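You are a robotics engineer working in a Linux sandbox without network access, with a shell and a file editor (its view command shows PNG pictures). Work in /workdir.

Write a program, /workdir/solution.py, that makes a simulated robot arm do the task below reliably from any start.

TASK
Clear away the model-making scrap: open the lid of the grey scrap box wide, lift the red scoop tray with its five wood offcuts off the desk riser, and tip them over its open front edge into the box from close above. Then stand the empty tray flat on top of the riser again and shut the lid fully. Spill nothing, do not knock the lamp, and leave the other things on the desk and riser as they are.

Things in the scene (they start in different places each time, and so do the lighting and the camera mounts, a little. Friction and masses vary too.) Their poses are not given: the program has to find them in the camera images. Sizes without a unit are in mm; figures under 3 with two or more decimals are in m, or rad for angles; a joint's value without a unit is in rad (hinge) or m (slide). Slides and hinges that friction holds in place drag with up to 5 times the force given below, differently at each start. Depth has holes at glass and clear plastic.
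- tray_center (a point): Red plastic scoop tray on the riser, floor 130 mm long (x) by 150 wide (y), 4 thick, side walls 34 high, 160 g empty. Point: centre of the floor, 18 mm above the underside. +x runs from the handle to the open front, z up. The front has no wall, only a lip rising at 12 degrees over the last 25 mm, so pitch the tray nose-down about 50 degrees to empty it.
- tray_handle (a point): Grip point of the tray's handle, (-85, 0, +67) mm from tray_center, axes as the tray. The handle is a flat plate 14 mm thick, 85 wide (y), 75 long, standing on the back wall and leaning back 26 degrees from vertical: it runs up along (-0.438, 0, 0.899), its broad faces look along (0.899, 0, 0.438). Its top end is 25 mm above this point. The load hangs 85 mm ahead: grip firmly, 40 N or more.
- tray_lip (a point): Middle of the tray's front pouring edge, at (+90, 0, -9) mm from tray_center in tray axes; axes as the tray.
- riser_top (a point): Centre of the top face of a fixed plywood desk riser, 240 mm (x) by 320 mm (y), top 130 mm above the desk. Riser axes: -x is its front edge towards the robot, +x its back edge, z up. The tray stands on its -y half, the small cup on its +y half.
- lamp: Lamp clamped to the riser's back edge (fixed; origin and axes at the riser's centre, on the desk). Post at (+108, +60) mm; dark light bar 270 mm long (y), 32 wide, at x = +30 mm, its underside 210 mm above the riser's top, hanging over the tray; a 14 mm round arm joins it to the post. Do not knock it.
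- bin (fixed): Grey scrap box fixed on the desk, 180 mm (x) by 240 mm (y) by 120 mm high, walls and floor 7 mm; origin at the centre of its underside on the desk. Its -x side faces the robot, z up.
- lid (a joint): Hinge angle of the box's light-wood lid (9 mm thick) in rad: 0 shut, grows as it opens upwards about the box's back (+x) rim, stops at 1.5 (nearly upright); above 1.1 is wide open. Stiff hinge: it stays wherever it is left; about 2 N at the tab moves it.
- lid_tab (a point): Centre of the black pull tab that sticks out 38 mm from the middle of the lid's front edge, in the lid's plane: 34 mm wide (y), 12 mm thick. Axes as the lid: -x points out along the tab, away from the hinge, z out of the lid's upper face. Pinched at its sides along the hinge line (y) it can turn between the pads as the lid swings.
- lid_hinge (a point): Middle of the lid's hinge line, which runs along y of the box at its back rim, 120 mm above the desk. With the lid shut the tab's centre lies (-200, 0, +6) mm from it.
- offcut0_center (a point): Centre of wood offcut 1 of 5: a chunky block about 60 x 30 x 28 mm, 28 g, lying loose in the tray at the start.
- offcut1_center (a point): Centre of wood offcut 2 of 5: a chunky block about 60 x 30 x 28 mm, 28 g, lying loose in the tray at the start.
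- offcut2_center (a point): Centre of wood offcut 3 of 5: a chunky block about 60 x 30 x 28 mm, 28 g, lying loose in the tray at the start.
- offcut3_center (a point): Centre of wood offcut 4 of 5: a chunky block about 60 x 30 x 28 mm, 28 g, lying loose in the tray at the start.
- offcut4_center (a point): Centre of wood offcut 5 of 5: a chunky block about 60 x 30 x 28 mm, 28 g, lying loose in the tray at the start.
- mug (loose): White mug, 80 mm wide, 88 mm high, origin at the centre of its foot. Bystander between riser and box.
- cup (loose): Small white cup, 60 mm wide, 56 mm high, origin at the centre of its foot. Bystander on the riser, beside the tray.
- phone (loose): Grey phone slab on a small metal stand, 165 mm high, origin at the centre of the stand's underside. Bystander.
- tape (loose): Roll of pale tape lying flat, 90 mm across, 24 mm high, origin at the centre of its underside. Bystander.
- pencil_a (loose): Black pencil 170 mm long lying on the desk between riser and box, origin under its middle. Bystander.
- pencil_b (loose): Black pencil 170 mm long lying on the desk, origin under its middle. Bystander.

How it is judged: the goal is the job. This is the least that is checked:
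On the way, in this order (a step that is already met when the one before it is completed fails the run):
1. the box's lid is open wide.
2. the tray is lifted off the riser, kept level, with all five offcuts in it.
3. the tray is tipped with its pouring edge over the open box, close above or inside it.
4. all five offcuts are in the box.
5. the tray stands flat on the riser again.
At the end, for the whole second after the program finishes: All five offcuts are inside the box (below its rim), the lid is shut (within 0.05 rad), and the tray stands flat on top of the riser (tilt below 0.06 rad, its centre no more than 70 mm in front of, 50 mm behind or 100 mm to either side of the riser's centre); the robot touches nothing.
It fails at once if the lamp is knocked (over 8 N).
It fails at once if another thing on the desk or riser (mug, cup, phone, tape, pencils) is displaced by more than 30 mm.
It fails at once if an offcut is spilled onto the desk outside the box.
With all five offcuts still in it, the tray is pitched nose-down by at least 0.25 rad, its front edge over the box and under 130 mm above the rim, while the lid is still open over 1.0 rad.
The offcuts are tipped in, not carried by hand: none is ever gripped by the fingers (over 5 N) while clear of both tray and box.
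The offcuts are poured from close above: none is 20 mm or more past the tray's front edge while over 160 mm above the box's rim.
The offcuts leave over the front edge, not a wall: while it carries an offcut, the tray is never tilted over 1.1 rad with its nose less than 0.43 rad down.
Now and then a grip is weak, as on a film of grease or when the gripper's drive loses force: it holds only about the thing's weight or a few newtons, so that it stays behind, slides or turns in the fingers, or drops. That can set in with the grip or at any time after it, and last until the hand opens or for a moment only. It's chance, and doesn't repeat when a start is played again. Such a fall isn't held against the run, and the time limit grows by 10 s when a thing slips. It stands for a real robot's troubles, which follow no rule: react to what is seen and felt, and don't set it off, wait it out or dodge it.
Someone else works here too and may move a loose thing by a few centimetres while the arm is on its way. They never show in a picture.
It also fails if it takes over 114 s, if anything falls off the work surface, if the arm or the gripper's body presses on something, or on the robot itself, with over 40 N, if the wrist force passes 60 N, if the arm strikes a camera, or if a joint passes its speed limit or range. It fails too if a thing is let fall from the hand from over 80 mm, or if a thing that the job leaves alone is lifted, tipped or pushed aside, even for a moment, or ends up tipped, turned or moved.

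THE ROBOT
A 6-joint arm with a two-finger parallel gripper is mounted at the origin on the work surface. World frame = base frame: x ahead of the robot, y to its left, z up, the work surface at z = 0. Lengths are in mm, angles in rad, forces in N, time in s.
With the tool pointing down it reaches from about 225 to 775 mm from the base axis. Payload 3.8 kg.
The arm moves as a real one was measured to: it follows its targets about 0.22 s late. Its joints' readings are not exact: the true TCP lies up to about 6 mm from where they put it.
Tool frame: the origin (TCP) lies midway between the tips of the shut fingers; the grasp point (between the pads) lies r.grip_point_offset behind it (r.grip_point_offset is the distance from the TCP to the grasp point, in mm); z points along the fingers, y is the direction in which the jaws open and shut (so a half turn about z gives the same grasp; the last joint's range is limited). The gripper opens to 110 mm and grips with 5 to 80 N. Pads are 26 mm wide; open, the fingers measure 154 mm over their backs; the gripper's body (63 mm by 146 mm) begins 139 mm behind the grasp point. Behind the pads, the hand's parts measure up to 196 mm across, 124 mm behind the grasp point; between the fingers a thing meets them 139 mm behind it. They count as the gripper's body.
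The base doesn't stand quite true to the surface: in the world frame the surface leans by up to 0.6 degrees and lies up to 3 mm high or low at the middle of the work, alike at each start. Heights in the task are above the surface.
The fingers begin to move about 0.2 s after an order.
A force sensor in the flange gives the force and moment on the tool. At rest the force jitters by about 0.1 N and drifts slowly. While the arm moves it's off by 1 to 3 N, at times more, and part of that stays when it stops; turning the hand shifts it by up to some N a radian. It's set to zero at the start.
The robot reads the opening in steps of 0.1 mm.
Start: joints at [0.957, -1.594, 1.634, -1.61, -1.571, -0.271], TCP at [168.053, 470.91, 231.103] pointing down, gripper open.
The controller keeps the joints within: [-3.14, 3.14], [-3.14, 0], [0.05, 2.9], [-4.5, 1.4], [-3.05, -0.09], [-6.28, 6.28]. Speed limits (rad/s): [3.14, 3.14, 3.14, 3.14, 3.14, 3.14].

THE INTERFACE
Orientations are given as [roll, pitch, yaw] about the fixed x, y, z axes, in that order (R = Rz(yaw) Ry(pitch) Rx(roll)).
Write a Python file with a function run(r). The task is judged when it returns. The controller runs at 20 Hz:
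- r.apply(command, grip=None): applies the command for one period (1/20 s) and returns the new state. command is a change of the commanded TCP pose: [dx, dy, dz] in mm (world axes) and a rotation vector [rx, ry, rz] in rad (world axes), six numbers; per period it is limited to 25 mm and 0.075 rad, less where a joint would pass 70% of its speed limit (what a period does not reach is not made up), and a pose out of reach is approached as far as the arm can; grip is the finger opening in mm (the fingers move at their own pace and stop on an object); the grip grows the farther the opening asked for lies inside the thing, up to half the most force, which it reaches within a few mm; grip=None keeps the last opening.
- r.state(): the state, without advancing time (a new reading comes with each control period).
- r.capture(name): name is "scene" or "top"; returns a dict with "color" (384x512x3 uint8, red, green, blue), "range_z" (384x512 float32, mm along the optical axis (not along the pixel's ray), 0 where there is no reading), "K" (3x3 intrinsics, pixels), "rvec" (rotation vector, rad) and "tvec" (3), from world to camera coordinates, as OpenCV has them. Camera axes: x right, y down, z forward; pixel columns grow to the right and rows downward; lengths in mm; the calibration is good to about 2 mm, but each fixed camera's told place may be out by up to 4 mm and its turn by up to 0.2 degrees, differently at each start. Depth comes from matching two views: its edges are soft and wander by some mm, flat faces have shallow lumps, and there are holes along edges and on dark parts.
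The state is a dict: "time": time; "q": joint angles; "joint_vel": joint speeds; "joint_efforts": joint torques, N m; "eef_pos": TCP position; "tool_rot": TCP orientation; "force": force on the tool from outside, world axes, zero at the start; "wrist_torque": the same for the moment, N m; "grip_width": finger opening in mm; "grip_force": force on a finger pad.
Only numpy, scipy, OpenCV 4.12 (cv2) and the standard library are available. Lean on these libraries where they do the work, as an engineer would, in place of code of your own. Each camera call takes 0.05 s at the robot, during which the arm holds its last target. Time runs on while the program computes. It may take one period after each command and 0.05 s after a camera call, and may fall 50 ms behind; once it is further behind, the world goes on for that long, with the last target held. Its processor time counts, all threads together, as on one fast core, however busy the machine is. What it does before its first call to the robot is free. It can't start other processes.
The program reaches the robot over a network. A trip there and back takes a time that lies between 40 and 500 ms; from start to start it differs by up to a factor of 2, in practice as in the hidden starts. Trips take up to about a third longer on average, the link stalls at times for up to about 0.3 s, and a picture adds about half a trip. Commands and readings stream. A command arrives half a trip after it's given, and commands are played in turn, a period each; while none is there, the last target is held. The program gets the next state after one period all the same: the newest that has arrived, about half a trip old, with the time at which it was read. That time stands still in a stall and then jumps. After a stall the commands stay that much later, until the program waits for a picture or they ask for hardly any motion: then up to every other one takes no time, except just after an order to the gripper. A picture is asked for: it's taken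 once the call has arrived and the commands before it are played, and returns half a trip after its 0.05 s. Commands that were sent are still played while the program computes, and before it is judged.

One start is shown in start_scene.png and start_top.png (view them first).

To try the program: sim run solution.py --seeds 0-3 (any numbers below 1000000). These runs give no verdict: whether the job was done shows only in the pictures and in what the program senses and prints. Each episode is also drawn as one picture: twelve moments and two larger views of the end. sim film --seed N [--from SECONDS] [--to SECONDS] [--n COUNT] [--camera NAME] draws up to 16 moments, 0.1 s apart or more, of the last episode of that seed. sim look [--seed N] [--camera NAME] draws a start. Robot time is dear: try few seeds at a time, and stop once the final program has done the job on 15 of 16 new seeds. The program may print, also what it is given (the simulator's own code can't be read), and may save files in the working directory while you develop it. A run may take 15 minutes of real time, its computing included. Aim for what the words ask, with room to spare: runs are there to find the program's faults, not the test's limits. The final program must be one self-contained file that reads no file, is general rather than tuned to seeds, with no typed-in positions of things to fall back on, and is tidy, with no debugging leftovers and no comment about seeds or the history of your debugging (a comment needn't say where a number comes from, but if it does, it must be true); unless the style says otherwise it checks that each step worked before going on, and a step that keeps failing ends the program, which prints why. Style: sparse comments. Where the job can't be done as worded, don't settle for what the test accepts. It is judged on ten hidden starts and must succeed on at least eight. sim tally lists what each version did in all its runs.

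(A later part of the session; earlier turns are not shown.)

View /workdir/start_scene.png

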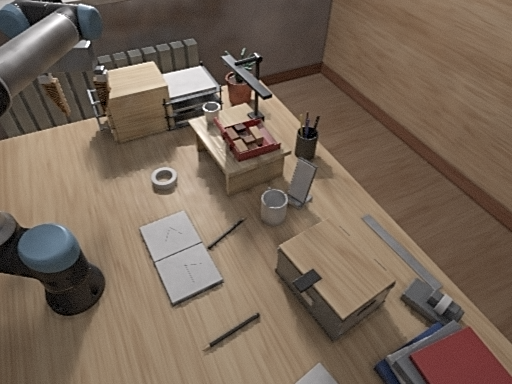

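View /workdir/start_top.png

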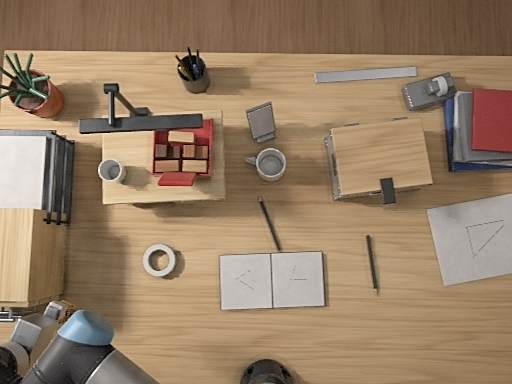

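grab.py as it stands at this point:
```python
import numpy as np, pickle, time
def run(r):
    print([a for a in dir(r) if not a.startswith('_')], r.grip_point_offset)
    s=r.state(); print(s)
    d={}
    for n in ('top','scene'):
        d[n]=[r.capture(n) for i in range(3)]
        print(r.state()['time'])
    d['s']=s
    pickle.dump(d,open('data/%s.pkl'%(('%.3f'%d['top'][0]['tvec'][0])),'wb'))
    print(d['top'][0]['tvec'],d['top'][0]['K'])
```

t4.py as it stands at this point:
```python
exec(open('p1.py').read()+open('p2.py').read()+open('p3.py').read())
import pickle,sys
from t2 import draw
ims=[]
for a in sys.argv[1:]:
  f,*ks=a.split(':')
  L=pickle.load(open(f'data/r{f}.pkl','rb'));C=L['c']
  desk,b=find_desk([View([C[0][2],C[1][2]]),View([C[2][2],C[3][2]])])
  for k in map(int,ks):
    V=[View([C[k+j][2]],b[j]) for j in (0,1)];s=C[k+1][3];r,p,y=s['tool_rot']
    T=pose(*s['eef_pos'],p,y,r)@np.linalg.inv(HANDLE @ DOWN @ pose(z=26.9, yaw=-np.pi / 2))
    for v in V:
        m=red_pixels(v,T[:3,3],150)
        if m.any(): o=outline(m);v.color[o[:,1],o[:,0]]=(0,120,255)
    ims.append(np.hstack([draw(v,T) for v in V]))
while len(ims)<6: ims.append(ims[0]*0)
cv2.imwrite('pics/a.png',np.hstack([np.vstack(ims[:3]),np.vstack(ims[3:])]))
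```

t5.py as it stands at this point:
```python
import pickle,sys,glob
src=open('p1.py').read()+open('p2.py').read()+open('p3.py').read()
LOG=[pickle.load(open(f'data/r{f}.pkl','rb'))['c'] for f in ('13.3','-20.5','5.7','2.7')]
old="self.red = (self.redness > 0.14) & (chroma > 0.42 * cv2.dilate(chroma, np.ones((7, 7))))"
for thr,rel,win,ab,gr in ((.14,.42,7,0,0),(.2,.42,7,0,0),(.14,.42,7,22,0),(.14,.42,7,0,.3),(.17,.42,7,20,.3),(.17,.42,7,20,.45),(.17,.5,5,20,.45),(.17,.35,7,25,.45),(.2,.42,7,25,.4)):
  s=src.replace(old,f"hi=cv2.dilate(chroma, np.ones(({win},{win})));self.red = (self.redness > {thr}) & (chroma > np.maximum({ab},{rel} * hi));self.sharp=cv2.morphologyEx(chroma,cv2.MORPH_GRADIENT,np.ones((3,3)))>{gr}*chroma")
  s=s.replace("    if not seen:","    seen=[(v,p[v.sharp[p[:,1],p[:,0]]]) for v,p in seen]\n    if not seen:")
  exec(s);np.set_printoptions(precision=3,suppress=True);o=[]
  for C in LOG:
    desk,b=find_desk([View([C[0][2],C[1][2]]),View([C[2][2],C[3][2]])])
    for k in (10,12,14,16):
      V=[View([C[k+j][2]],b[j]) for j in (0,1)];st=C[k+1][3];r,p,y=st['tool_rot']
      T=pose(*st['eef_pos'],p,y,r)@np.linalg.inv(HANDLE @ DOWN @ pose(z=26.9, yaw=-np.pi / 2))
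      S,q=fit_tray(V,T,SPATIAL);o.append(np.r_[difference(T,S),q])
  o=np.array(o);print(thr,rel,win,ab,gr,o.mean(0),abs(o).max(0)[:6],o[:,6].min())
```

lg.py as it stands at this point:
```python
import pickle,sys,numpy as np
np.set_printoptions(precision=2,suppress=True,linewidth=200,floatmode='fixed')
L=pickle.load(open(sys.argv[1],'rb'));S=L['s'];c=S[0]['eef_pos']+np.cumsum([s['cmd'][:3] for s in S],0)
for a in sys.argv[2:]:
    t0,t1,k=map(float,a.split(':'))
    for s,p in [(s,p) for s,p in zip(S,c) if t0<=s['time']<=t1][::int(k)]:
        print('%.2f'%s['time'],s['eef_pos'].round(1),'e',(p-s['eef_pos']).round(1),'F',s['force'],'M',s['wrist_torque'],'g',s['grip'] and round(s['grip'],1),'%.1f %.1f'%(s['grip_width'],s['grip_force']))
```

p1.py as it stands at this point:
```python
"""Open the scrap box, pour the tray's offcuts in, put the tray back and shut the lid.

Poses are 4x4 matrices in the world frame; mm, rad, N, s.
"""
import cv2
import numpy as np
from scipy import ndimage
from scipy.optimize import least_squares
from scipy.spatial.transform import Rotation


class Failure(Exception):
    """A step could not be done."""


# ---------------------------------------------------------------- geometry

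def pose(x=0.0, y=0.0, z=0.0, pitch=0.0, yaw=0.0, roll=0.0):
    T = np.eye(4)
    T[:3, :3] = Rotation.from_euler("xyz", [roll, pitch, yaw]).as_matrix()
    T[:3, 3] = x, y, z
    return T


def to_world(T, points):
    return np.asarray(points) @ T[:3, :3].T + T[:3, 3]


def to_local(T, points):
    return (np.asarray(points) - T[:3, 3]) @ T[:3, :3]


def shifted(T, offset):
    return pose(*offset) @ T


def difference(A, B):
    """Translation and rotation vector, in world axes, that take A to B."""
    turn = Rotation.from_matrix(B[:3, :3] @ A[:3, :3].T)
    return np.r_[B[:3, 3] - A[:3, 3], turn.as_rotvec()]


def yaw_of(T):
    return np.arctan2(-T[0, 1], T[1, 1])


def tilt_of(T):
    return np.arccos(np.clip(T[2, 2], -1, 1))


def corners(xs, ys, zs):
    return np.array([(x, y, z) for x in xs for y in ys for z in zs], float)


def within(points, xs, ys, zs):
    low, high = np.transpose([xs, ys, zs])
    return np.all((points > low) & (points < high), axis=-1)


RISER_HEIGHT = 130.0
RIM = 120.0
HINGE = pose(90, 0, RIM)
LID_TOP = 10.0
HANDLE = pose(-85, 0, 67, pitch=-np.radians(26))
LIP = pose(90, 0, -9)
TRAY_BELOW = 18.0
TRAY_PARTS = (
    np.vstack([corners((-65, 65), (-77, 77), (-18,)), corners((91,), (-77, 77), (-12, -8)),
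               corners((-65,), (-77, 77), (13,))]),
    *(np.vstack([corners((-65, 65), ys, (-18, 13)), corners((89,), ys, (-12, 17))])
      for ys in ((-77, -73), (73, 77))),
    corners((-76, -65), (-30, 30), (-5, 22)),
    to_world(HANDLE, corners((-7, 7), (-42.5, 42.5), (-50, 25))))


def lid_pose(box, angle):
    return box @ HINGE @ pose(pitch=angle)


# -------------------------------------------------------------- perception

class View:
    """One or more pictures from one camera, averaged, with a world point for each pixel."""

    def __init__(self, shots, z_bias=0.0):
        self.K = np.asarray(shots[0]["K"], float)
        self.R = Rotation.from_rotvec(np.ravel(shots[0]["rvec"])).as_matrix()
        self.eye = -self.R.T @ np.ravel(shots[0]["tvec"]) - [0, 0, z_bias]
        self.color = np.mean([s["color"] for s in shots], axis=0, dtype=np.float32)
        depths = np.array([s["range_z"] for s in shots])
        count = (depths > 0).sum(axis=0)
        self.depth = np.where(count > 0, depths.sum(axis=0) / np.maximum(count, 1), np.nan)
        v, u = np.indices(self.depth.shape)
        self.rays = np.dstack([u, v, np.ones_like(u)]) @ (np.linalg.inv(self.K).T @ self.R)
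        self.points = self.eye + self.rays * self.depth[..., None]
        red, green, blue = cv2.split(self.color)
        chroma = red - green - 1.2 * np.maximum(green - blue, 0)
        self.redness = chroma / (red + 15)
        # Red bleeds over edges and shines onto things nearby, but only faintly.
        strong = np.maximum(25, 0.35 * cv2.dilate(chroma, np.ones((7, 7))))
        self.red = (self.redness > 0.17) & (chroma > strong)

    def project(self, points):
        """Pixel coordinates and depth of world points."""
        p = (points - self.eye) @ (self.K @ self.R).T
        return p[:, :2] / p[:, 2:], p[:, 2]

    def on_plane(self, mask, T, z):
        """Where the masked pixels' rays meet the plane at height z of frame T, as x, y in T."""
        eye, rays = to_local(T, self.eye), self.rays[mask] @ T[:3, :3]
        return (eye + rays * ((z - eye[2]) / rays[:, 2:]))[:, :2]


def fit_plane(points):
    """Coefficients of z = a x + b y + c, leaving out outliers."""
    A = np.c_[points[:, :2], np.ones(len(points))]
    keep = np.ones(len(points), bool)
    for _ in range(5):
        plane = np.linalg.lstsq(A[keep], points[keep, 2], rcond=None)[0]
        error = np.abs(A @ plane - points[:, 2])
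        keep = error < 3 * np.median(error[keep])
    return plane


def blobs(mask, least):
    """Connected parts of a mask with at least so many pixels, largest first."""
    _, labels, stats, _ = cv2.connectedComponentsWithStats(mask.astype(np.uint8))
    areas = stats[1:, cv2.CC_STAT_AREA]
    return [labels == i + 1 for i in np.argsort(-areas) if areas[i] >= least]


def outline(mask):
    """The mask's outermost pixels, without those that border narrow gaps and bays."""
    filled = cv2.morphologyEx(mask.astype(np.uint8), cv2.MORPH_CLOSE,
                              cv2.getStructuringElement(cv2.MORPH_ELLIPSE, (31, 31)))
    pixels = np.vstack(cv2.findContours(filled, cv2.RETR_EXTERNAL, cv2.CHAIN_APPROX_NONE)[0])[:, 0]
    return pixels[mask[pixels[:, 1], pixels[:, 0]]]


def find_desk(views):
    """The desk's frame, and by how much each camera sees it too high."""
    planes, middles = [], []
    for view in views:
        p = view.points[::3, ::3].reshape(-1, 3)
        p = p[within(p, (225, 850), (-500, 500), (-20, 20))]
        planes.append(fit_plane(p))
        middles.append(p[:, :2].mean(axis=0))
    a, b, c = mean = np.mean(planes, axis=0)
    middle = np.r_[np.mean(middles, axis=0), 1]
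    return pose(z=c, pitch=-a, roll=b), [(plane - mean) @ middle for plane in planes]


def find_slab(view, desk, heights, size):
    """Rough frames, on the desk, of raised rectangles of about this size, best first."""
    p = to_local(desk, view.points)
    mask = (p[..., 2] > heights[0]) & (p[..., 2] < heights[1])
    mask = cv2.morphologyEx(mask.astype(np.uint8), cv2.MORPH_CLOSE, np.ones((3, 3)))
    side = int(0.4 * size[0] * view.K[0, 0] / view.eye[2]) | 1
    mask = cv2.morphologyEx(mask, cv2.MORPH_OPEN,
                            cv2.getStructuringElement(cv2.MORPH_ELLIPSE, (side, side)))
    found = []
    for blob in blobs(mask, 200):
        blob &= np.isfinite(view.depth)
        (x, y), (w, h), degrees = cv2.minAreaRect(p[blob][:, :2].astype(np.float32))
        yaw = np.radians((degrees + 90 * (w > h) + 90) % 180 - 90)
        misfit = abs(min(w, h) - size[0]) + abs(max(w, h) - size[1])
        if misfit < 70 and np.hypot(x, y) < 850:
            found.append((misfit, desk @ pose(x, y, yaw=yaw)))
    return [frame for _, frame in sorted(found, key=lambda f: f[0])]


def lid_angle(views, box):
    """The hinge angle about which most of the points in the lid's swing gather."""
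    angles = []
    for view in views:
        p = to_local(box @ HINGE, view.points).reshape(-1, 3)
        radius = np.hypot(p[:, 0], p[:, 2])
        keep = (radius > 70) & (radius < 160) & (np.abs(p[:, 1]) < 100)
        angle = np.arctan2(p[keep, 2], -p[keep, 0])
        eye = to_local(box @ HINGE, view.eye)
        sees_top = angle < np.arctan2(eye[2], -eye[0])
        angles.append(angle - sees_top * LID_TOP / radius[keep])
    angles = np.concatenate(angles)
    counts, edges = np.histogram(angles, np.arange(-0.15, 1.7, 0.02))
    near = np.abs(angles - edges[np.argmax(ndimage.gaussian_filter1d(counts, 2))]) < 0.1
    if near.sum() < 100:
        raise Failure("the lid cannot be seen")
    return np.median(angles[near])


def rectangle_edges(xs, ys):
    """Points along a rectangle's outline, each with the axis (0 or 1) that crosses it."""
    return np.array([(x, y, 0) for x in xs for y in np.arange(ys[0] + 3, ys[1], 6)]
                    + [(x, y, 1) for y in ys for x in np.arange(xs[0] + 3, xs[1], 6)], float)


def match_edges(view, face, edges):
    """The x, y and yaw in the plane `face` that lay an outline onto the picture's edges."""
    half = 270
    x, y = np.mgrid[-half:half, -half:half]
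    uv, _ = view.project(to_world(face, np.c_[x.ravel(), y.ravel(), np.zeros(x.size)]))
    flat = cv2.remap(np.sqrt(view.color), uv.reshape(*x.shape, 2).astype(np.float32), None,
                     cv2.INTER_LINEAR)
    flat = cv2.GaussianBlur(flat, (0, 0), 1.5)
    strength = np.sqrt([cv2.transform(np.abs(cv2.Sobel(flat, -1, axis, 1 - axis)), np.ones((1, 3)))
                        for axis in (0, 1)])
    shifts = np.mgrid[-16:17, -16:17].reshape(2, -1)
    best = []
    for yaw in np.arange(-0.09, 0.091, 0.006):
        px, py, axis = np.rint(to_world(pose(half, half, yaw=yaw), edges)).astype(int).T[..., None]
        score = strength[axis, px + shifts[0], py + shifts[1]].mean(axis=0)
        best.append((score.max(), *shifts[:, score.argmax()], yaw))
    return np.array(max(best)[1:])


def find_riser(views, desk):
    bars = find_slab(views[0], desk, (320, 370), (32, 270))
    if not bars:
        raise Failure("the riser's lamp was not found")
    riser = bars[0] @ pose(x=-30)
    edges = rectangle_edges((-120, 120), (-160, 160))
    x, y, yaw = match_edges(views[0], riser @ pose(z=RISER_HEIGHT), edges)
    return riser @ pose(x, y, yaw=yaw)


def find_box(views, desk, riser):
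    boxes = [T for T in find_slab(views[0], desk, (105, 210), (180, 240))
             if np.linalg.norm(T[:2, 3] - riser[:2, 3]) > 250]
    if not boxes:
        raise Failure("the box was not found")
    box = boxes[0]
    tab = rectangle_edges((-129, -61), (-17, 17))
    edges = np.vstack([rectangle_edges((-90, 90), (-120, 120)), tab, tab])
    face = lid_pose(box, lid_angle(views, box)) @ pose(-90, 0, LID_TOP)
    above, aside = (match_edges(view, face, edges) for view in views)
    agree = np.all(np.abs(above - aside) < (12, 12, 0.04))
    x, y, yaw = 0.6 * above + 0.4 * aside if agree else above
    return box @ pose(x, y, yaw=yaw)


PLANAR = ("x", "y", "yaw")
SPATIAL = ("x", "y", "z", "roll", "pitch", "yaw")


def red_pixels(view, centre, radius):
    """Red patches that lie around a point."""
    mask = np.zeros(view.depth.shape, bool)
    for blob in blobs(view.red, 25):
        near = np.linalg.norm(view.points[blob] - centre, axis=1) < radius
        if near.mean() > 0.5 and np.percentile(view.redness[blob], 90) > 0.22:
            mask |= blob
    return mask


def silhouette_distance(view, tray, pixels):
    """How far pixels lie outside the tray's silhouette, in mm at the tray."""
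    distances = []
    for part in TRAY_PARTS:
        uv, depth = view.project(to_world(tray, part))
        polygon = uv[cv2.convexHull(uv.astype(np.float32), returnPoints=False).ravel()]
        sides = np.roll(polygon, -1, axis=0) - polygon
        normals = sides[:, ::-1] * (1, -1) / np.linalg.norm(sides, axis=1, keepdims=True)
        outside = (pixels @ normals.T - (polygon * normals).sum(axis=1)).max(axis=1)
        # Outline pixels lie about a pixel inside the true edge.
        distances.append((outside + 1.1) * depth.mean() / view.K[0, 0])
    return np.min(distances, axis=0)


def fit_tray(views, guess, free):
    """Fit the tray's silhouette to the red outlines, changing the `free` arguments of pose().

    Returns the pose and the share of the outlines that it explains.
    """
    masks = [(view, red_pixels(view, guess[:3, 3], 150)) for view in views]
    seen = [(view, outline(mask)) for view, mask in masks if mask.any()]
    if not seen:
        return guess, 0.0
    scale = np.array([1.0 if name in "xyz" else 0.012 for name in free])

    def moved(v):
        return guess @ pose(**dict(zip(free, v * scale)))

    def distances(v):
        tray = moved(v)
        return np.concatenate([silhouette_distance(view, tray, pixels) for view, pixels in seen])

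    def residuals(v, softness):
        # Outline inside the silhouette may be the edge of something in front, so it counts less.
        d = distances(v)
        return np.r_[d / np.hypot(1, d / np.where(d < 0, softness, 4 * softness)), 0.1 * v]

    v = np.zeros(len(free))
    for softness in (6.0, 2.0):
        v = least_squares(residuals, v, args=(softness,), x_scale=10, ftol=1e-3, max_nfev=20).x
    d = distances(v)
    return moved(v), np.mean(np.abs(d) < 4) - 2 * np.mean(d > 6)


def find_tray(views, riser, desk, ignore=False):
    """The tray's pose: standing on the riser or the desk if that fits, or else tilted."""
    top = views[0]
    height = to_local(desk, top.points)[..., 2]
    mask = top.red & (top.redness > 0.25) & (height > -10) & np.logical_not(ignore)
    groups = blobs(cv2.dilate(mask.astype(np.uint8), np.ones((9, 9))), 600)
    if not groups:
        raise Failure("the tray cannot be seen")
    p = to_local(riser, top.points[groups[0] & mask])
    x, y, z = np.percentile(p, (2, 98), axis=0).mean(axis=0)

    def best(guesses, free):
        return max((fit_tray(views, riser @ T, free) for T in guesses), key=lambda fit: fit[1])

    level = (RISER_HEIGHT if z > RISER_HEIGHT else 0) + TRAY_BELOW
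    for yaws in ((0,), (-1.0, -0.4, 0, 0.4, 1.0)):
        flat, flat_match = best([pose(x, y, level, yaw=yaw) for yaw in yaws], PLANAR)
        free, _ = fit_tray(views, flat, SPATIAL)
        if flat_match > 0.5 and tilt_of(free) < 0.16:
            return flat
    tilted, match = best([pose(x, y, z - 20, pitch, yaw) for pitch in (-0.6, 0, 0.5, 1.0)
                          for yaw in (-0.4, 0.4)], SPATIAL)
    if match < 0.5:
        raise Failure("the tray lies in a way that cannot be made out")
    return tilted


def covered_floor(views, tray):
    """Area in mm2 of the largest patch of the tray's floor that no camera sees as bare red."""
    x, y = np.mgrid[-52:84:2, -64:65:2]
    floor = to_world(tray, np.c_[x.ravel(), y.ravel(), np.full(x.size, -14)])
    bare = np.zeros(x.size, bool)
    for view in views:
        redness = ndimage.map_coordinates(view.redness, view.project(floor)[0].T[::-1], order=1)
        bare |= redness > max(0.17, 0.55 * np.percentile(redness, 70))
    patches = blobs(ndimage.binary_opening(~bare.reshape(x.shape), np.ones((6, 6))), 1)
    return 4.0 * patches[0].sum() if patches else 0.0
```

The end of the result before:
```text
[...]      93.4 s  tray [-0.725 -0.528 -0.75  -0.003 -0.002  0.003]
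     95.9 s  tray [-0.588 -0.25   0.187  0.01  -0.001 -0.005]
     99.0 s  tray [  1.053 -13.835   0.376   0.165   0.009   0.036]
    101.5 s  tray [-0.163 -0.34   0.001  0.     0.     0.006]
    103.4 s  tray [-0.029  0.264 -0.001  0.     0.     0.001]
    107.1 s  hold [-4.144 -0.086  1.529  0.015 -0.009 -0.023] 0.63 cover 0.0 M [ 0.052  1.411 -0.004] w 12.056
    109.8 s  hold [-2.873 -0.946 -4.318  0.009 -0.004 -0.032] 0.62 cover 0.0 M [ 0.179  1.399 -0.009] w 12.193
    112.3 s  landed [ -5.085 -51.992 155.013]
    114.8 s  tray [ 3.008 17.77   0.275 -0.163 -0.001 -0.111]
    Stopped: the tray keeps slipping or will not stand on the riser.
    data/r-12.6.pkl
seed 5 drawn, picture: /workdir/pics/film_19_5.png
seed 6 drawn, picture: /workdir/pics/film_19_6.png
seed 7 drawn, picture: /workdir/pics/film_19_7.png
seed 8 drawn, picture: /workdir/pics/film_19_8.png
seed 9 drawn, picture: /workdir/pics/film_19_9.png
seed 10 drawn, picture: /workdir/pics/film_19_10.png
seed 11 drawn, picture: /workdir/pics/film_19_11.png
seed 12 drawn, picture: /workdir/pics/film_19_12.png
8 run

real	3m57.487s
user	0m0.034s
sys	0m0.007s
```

```bash
cd /workdir; rm data/r-12.6.pkl; sim run grab.py --seeds 12 | head -1; ls data; cat > t6.py <<'E'
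exec(open('p1.py').read())
import pickle,glob
np.set_printoptions(precision=1,suppress=True)
for f in sorted(glob.glob('data/r*.pkl')):
    C=pickle.load(open(f,'rb'))['c']
    desk,b=find_desk([View([C[0][2],C[1][2]]),View([C[2][2],C[3][2]])])
    print(f,to_world(desk,(550,0,0))[2]+np.array(b))
E
python3 t6.py; python3 t4.py -0.1:16 -28.1:16 16.4:10:12:16 10.2:16
```

View /workdir/pics/a.png

View /workdir/pics/film_19_12.png

```text
seed 12: ran (3.31 s)
-12.553.pkl
r-0.1.pkl
r-1.0.pkl
r-19.0.pkl
r-20.5.pkl
r-28.1.pkl
r-32.1.pkl
r-7.4.pkl
r10.2.pkl
r13.3.pkl
r16.4.pkl
r2.7.pkl
r5.7.pkl
s0.pkl
s1.pkl
s2.pkl
s3.pkl
s4.pkl
s5.pkl
data/r-0.1.pkl [3.2 3.9]
data/r-1.0.pkl [ 0.2 -1.9]
data/r-19.0.pkl [ 6.4 11.5]
data/r-20.5.pkl [-2.3  1.6]
data/r-28.1.pkl [-0.9  6.1]
data/r-32.1.pkl [2.3 2.1]
data/r-7.4.pkl [0.9 2.2]
data/r10.2.pkl [-0.2 -0.6]
data/r13.3.pkl [-1.8  2.4]
data/r16.4.pkl [0.5 1.1]
data/r2.7.pkl [1.9 5.6]
data/r5.7.pkl [ 9.1 -1.1]
```

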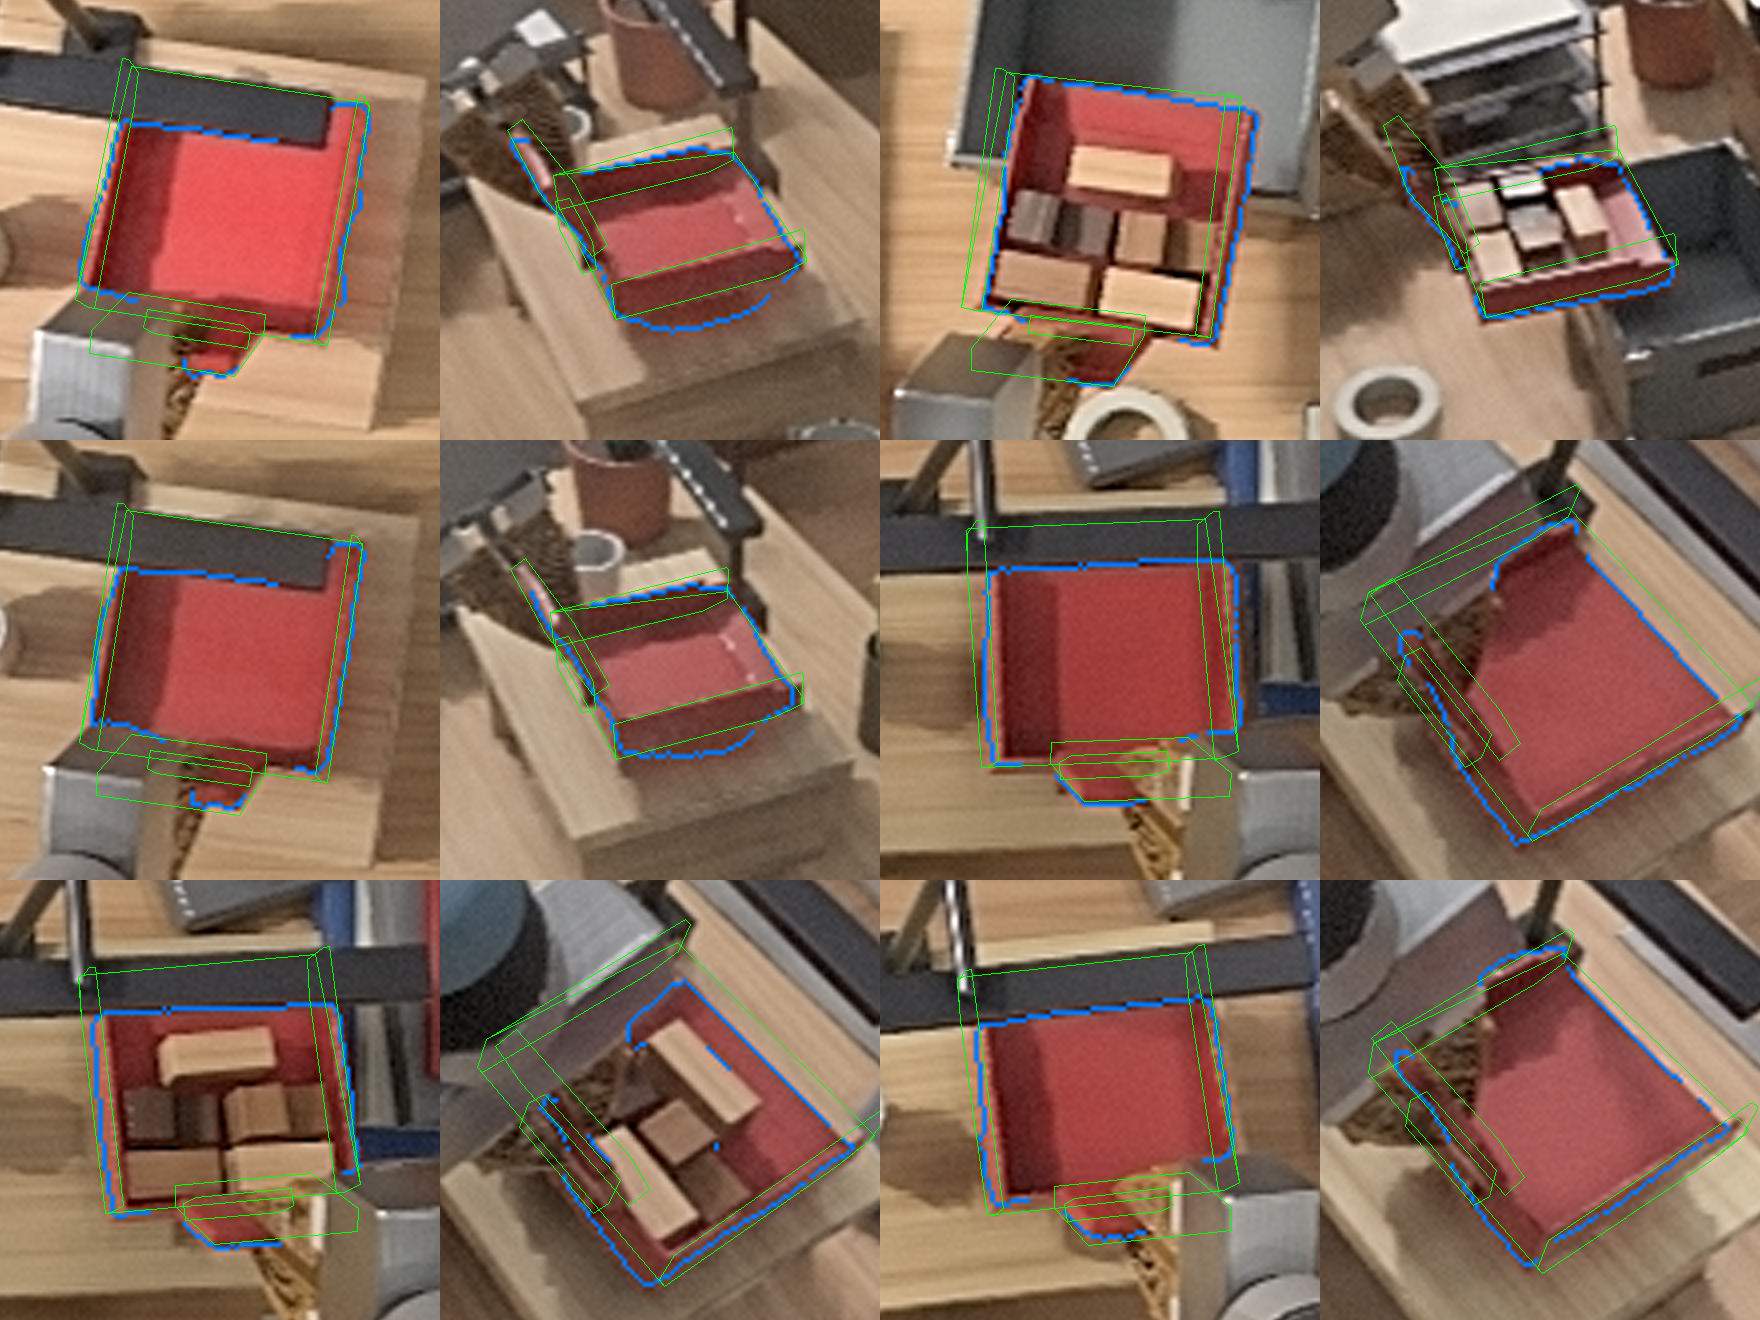

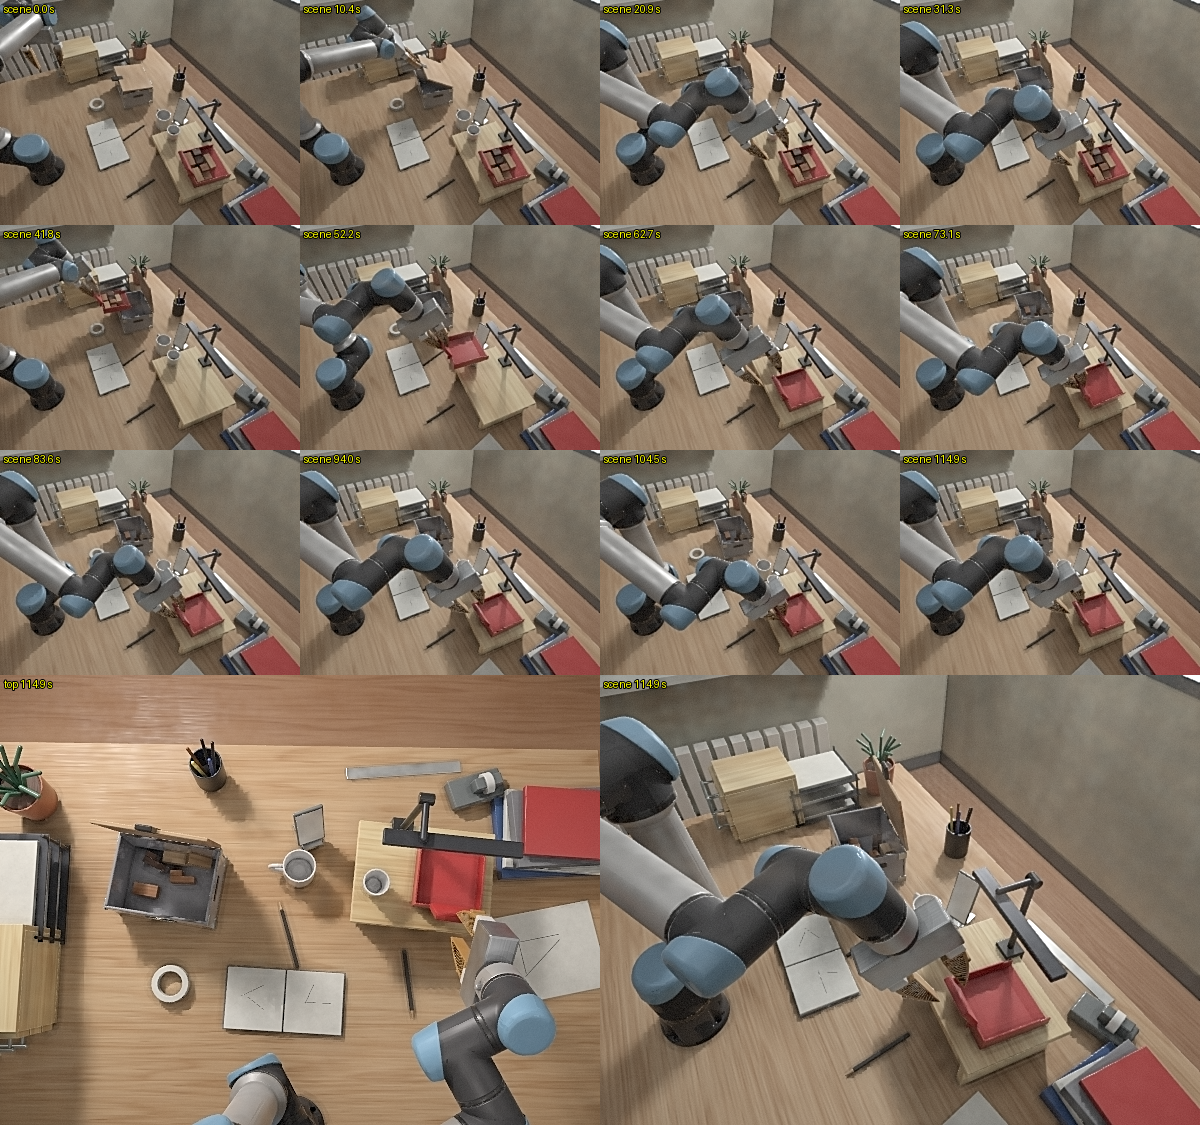

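```bash
cd /workdir; mv -- data/-12.553.pkl data/s12.pkl; python3 - <<'E'
s=open('p1.py').read()
s=s.replace('''(chroma > strong)
''','''(chroma > strong)
        smooth = cv2.GaussianBlur(chroma, (0, 0), 1.0)
        self.sharp = np.hypot(*np.gradient(smooth)) > 4.0
''')
a=s.index('def fit_tray');b=s.index('def find_tray')
s=s[:a]+'''def fit_tray(views, guess, free, about=np.eye(4)):
    """Fit the tray to the red outlines and to the depth of its bare floor.

    Changes the `free` arguments of pose(), in the tray's frame `about`. Returns the pose and
    the share of the outlines that it explains.
    """
    masks = [(view, red_pixels(view, guess[:3, 3], 150)) for view in views]
    edges = [(view, outline(mask)) for view, mask in masks if mask.any()]
    edges = [(view, pixels[view.sharp[pixels[:, 1], pixels[:, 0]]]) for view, pixels in edges]
    if sum(len(pixels) for _, pixels in edges) < 30:
        return guess, 0.0
    surface = np.vstack([view.points[cv2.erode(mask.astype(np.uint8), np.ones((5, 5))) > 0][::3]
                         for view, mask in masks])
    scale = np.array([1.0 if name in ("x", "y", "z") else 0.012 for name in free])

    def moved(v):
        return guess @ about @ pose(**dict(zip(free, v * scale))) @ np.linalg.inv(about)

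    def distances(tray):
        return np.concatenate([silhouette_distance(view, tray, pixels) for view, pixels in edges])

    def residuals(v, softness, floor):
        tray = moved(v)
        d = distances(tray)
        h = to_local(tray, floor)[:, 2] - TRAY_FLOOR
        # Outline inside the silhouette may be the edge of something in front, so it counts less.
        return np.r_[d / np.hypot(1, d / np.where(d < 0, softness, 3 * softness)),
                     0.6 * h / np.hypot(1, h / 8), 0.2 * v]

    v = np.zeros(len(free))
    for softness in (6.0, 2.5):
        floor = surface[within(to_local(moved(v), surface), (-45, 75), (-58, 58), (-40, 10))]
        v = least_squares(residuals, v, args=(softness, floor), x_scale=10, ftol=1e-3,
                          max_nfev=15).x
    d = distances(moved(v))
    return moved(v), np.mean(np.abs(d) < 5) - 2 * np.mean(d > 8)


'''+s[b:]
s=s.replace("TRAY_BELOW = 18.0\n","TRAY_BELOW = 18.0\nTRAY_FLOOR = -14.0\n").replace("np.full(x.size, -14)","np.full(x.size, TRAY_FLOOR)")
open('p1.py','w').write(s)
E
cat > t5.py <<'E'
import pickle,sys,glob
src=open('p1.py').read()+open('p2.py').read()+open('p3.py').read()
F=[f for f in sorted(glob.glob('data/r*.pkl')) if 'r-7.4' not in f]
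LOG=[pickle.load(open(f,'rb'))['c'] for f in F]
for n,rep in enumerate(([],[("> 4.0","> 6.0")],[("0.6 * h","1.2 * h")],[("0.6 * h","0.0 * h")],[("np.maximum(25, 0.35","np.maximum(15, 0.4"),("(self.redness > 0.17)","(self.redness > 0.13)")])):
  s=src
  for a,b in rep: s=s.replace(a,b)
  exec(s);np.set_printoptions(precision=3,suppress=True,linewidth=200);o=[];o2=[]
  for f,C in zip(F,LOG):
    desk,b=find_desk([View([C[0][2],C[1][2]]),View([C[2][2],C[3][2]])]);R=find_riser([View([C[0][2],C[1][2]],b[0])],desk)
    for k in (6,8,10,12,14,16,18):
      V=[View([C[k+j][2]],b[j]) for j in (0,1)];st=C[k+1][3];r,p,y=st['tool_rot']
      T=pose(*st['eef_pos'],p,y,r)@np.linalg.inv(HANDLE @ DOWN @ pose(z=26.9, yaw=-np.pi / 2))
      if k in(6,8,18):
        T,q=fit_tray(V,R@pose(0,-50,148),PLANAR);S,q2=fit_tray(V,T,SPATIAL);o2.append(np.r_[difference(T,S),q,q2-q])
      else:
        S,q=fit_tray(V,T,('x','y','z','roll'),HANDLE);o.append(np.r_[difference(T,S),q])
    if n==0: print(f);print(np.array(o[-4:]))
  o=np.array(o);print(rep,o.mean(0),abs(o).max(0)[:6],o[:,6].min())
  o=np.array(o2);print('   flat',o.mean(0),abs(o).max(0)[:6],o[:,6].min(),o[:,7].max())
  d=pickle.load(open('data/s12.pkl','rb'));desk,b=find_desk([View(d[n]) for n in CAMERAS]);V=[View(d[n][:1],z) for n,z in zip(CAMERAS,b)];R=find_riser(V,desk)
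  T,q=fit_tray(V,R@pose(0,-50,148),PLANAR);S,q2=fit_tray(V,T,SPATIAL);print('   12',difference(T,S),q,q2)
E
OPENBLAS_NUM_THREADS=1 python3 t5.py; python3 lg.py data/r16.4.pkl 21:24.5:3;  python3 lg.py data/r10.2.pkl 58.5:60:2
```

```text
data/r-0.1.pkl
[[-0.814 -1.33  -2.532 -0.005  0.    -0.003  0.91 ]
 [-2.301  3.701 -1.81  -0.003  0.    -0.002  0.982]
 [-1.656  2.988 -2.016  0.002 -0.     0.001  0.968]
 [-1.858 -2.004 -0.366 -0.019  0.002 -0.009  0.576]]
data/r-1.0.pkl
[[-3.182 -2.986  1.214 -0.006 -0.    -0.003  0.879]
 [-3.521  4.019 -1.178  0.006  0.001  0.003  0.861]
 [-3.346  3.342 -1.426  0.004  0.     0.002  0.906]
 [-2.721 -1.816 -2.226  0.005 -0.     0.002  0.744]]
data/r-19.0.pkl
[[ 0.2   -3.011 -1.49  -0.013  0.002 -0.006  0.857]
 [ 0.209  2.42  -0.861  0.013 -0.001  0.006  0.872]
 [ 0.723  1.343 -2.33  -0.001  0.    -0.     0.943]
 [-0.035 -3.834 -1.794 -0.001  0.    -0.001  0.734]]
data/r-20.5.pkl
[[ 4.464 -2.652 -0.274 -0.008  0.001 -0.004  0.86 ]
 [ 1.522 -1.342 -1.116  0.025 -0.004  0.012  0.734]
 [ 1.135 -1.592 -2.361  0.007 -0.001  0.003  0.866]
 [ 0.032 -3.717  0.302  0.028 -0.004  0.014  0.72 ]]
data/r-28.1.pkl
[[ 1.641 -1.087  1.155 -0.035  0.003 -0.017  0.882]
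 [-1.671  4.024  0.213  0.007  0.001  0.004  0.849]
 [ 0.01   3.389 -1.343  0.01   0.001  0.005  0.87 ]
 [ 1.48  -2.235  1.137 -0.016  0.002 -0.008  0.761]]
data/r-32.1.pkl
[[ 0.388 -2.27  -0.421  0.015  0.     0.007  0.787]
 [-0.99   1.493  0.144  0.008 -0.     0.004  0.9  ]
 [ 0.144  0.384 -1.432  0.006 -0.     0.003  0.939]
 [ 1.979 -3.34   0.042 -0.014 -0.001 -0.007  0.65 ]]
data/r10.2.pkl
[[-6.309 -1.624  0.735  0.045 -0.002  0.022  0.599]
 [ 6.359 -3.085  0.141 -0.005 -0.001 -0.003  0.915]
 [ 6.4   -4.145 -0.389  0.004  0.001  0.002  0.813]
 [-5.098 -2.212 -1.312  0.021  0.002  0.01   0.503]]
data/r13.3.pkl
[[-6.436 -0.971 -2.149  0.005  0.     0.002  0.799]
 [-0.17  -4.156  0.69   0.027 -0.001  0.013  0.87 ]
 [-0.04  -3.604  0.715  0.028 -0.001  0.014  0.787]
 [-6.054 -0.936 -3.25   0.014  0.002  0.007  0.753]]
data/r16.4.pkl
[[ -9.603  -4.692  -4.876   0.015   0.001   0.007   0.55 ]
 [ -3.064 -10.359  -5.468  -0.074   0.009  -0.036   0.967]
 [ -1.108  -9.711  -6.305  -0.054   0.006  -0.026   0.976]
 [ -6.704  -7.807  -7.292  -0.041  -0.001  -0.02    0.606]]
data/r2.7.pkl
[[-3.456 -2.086 -0.382 -0.022  0.003 -0.01   0.85 ]
 [-3.691  3.102 -2.921 -0.005  0.001 -0.002  0.954]
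 [-3.329  2.502 -2.957 -0.006  0.001 -0.003  0.988]
 [-2.558 -2.604 -2.029 -0.011  0.001 -0.005  0.804]]
data/r5.7.pkl
[[-0.72  -3.832  0.323 -0.041  0.005 -0.02   0.963]
 [-0.201 -1.498 -1.119 -0.033 -0.006 -0.016  0.922]
 [ 1.153 -1.533 -2.186 -0.051 -0.009 -0.025  0.901]
 [ 0.614 -9.144 -4.439 -0.027  0.003 -0.013  0.77 ]]
[] [-1.186 -1.693 -1.483 -0.004  0.    -0.002  0.826] [ 9.603 10.359  7.292  0.074  0.009  0.036] 0.5030864197530864
   flat [-1.399 -0.628  4.625 -0.018 -0.001  0.002  0.754  0.066] [ 9.809  5.922 35.237  0.073  0.042  0.026] 0.23825503355704697 0.4735202492211838
   12 [-0.547  1.506  2.516  0.012 -0.012  0.01 ] 0.7961432506887053 0.8099173553719008
[('> 4.0', '> 6.0')] [-1.113 -1.647 -1.412 -0.005  0.    -0.003  0.842] [ 9.709 10.302  7.295  0.074  0.009  0.036] 0.5224358974358975
   flat [-1.268 -0.511  4.462 -0.015 -0.002  0.001  0.779  0.052] [ 9.82   5.321 35.429  0.064  0.043  0.022] 0.25818181818181823 0.5018181818181817
   12 [-0.453  1.288  2.213  0.014 -0.014  0.013] 0.8229813664596274 0.8291925465838509
[('0.6 * h', '1.2 * h')] [-1.273 -1.836 -1.204 -0.002  0.    -0.001  0.82 ] [ 9.823 10.555  7.272  0.079  0.009  0.038] 0.49691358024691357
   flat [-1.472 -0.701  4.698 -0.011 -0.001  0.002  0.755  0.055] [ 9.686  5.886 35.619  0.066  0.043  0.027] 0.23825503355704697 0.4517133956386293
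   12 [-0.29   1.136  1.708  0.01  -0.011  0.01 ] 0.7961432506887053 0.8154269972451791
[('0.6 * h', '0.0 * h')] [-1.789 -1.063  0.11  -0.017 -0.    -0.008  0.85 ] [17.354  9.926 12.02   0.138  0.014  0.066] 0.5916398713826367
   flat [-2.016 -0.201  5.995 -0.033  0.002 -0.002  0.753  0.092] [ 8.899  4.907 29.957  0.095  0.061  0.034] 0.23825503355704697 0.523489932885906
   12 [-2.103  2.656  7.387 -0.011  0.001 -0.01 ] 0.7851239669421488 0.8016528925619835
[('np.maximum(25, 0.35', 'np.maximum(15, 0.4'), ('(self.redness > 0.17)', '(self.redness > 0.13)')] [-1.741 -1.429 -1.477  0.002 -0.     0.001  0.826] [10.922 10.157  7.432  0.058  0.009  0.028] 0.5506329113924051
   flat [-1.289 -0.6    4.508  0.002 -0.007 -0.001  0.805  0.036] [11.113  5.518 35.074  0.066  0.045  0.021] 0.2571428571428572 0.43648208469055366
   12 [-0.671  0.473  2.534  0.011 -0.01   0.002] 0.900804289544236 0.8605898123324397
21.00 [ 547.40 -379.90  193.10] e [ 0.00 -0.00 -0.00] F [-1.89 -0.13  0.04] M [-0.09  1.10 -0.03] g 22.5 64.4 0.0
21.15 [ 547.40 -379.90  193.10] e [ 0.00 -0.00 -0.00] F [-1.47 -0.13 -0.24] M [-0.08  1.10 -0.02] g 18.0 33.4 0.0
21.32 [ 547.50 -379.90  193.10] e [-0.00 -0.00 -0.00] F [-0.15 -0.72  0.54] M [-0.07  0.51 -0.01] g 13.5 26.9 0.8
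21.47 [ 547.80 -379.90  193.60] e [-0.40  0.00 -0.50] F [-0.28  0.15  3.56] M [0.07 0.17 0.05] g 9.0 22.3 1.4
21.61 [ 547.90 -380.00  193.80] e [-0.40  0.10 -0.70] F [-0.26  0.08  4.99] M [ 0.01 -0.11 -0.01] g 4.5 18.2 1.8
21.73 [ 548.10 -380.00  194.00] e [-0.70  0.10 -0.90] F [ 1.56 -0.00  7.69] M [ 0.15 -1.24  0.08] g 0.0 14.5 8.9
21.92 [ 548.20 -380.00  194.40] e [-0.80  0.10 -1.30] F [0.25 0.26 3.91] M [-0.02 -0.08 -0.01] g None 12.3 34.3
22.06 [ 548.00 -380.00  193.90] e [-0.50  0.10 -0.50] F [0.79 0.00 4.48] M [ 0.01 -0.31  0.00] g None 12.5 32.7
22.20 [ 548.00 -380.00  193.90] e [-0.50  0.10  2.90] F [0.73 0.19 5.04] M [ 0.02 -0.31  0.01] g None 12.5 32.7
22.29 [ 548.00 -380.00  193.90] e [-0.50  0.10 11.50] F [0.76 0.28 4.28] M [ 0.01 -0.31  0.00] g None 12.5 32.7
22.52 [ 547.50 -379.80  194.40] e [-0.00 -0.10 21.40] F [-0.81 -0.21 -2.23] M [-0.12  1.23 -0.01] g None 12.5 32.7
22.63 [ 547.30 -379.80  196.50] e [ 0.20 -0.10 27.80] F [-1.16 -0.48 -3.34] M [-0.14  1.55 -0.00] g None 12.5 32.7
22.81 [ 547.20 -379.80  204.50] e [ 0.20 -0.10 23.30] F [-0.58 -0.15 -3.06] M [-0.15  1.73 -0.01] g None 12.5 32.7
22.93 [ 547.20 -379.80  211.70] e [ 0.20 -0.10 16.40] F [-1.08 -1.25 -3.00] M [-0.14  1.72 -0.01] g None 12.5 32.7
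23.12 [ 547.30 -379.90  222.00] e [ 0.20 -0.00  6.10] F [-0.63 -0.93 -3.69] M [-0.13  1.69 -0.01] g None 12.5 32.7
23.26 [ 547.30 -379.90  225.80] e [ 0.20 -0.00  2.30] F [-1.77 -1.09 -3.38] M [-0.12  1.70 -0.02] g None 12.5 32.7
23.40 [ 547.20 -379.80  227.10] e [ 0.20 -0.10  1.00] F [-1.72  0.38 -3.79] M [-0.14  1.72 -0.02] g None 12.5 32.7
24.27 [ 547.20 -379.80  227.60] e [ 0.20 -0.10  0.90] F [-1.76  0.15 -3.95] M [-0.13  1.72 -0.02] g None 12.5 32.7
24.42 [ 547.20 -379.80  227.60] e [-0.80 -0.10  6.40] F [-1.48  0.16 -3.82] M [-0.14  1.72 -0.02] g None 12.5 32.7
58.50 [518.50 254.10 122.80] e [-0.40  0.00 -5.00] F [-3.48 -6.15  6.08] M [-0.61 -0.17 -0.33] g None 31.8 35.6
58.62 [518.50 254.10 122.00] e [-0.40 -0.00 -4.70] F [-5.12 -6.37  5.51] M [-0.64  0.21 -0.32] g None 31.8 35.6
58.70 [518.50 254.10 121.40] e [-0.40 -0.00 -4.80] F [-5.56 -6.69  6.13] M [-0.64  0.46 -0.31] g None 31.8 35.6
58.82 [518.50 254.10 120.60] e [-0.40 -0.00 -4.60] F [-7.33 -6.60  5.31] M [-0.62  0.73 -0.29] g None 31.8 35.6
58.91 [518.50 254.00 120.00] e [-0.50 -0.10 -4.50] F [-7.40 -6.57  5.21] M [-0.62  0.87 -0.26] g None 31.8 35.6
59.02 [518.40 254.00 119.30] e [-0.50 -0.10 -4.40] F [-8.09 -6.89  5.67] M [-0.59  1.00 -0.25] g None 31.8 35.5
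59.11 [518.50 254.00 118.80] e [-0.50 -0.10 -4.50] F [-11.75  -7.81   8.30] M [-0.73  1.31 -0.26] g None 31.8 35.6
59.22 [518.50 254.10 118.60] e [-0.70 -0.20 -4.90] F [-18.93  -9.19  16.23] M [-1.17  2.17 -0.40] g None 31.8 35.6
59.31 [518.60 254.10 118.40] e [-0.80 -0.20 -2.20] F [-23.32 -10.21  20.74] M [-1.37  2.37 -0.43] g 64.0 31.8 35.6
59.42 [518.80 254.10 118.10] e [-0.90 -0.20 -2.00] F [-25.59 -10.77  24.70] M [-1.46  2.39 -0.45] g None 31.8 35.7
59.51 [518.90 254.10 117.90] e [-1.10 -0.20 -1.80] F [-26.97 -10.95  27.94] M [-1.50  2.30 -0.48] g None 31.8 35.8
59.62 [519.00 254.10 117.70] e [-1.20 -0.30 -1.50] F [-29.89 -11.33  31.78] M [-1.54  2.30 -0.50] g None 31.8 35.9
59.70 [519.10 254.10 117.50] e [-1.30 -0.30 -1.30] F [-31.57 -11.67  33.93] M [-1.56  2.27 -0.51] g None 31.8 36.0
59.79 [519.00 254.10 117.70] e [-1.10 -0.20 -1.50] F [-19.77  -8.62  23.06] M [-1.08  1.20 -0.29] g None 31.8 35.9
59.90 [518.80 254.00 117.70] e [-1.00 -0.20 -1.50] F [-2.67 -3.05  1.68] M [-0.19  1.01 -0.13] g None 34.9 0.1
60.00 [517.90 253.90 116.10] e [-0.00 -0.00  0.00] F [-3.89 -2.77 -1.00] M [-0.19  1.42 -0.08] g None 58.8 0.0
```

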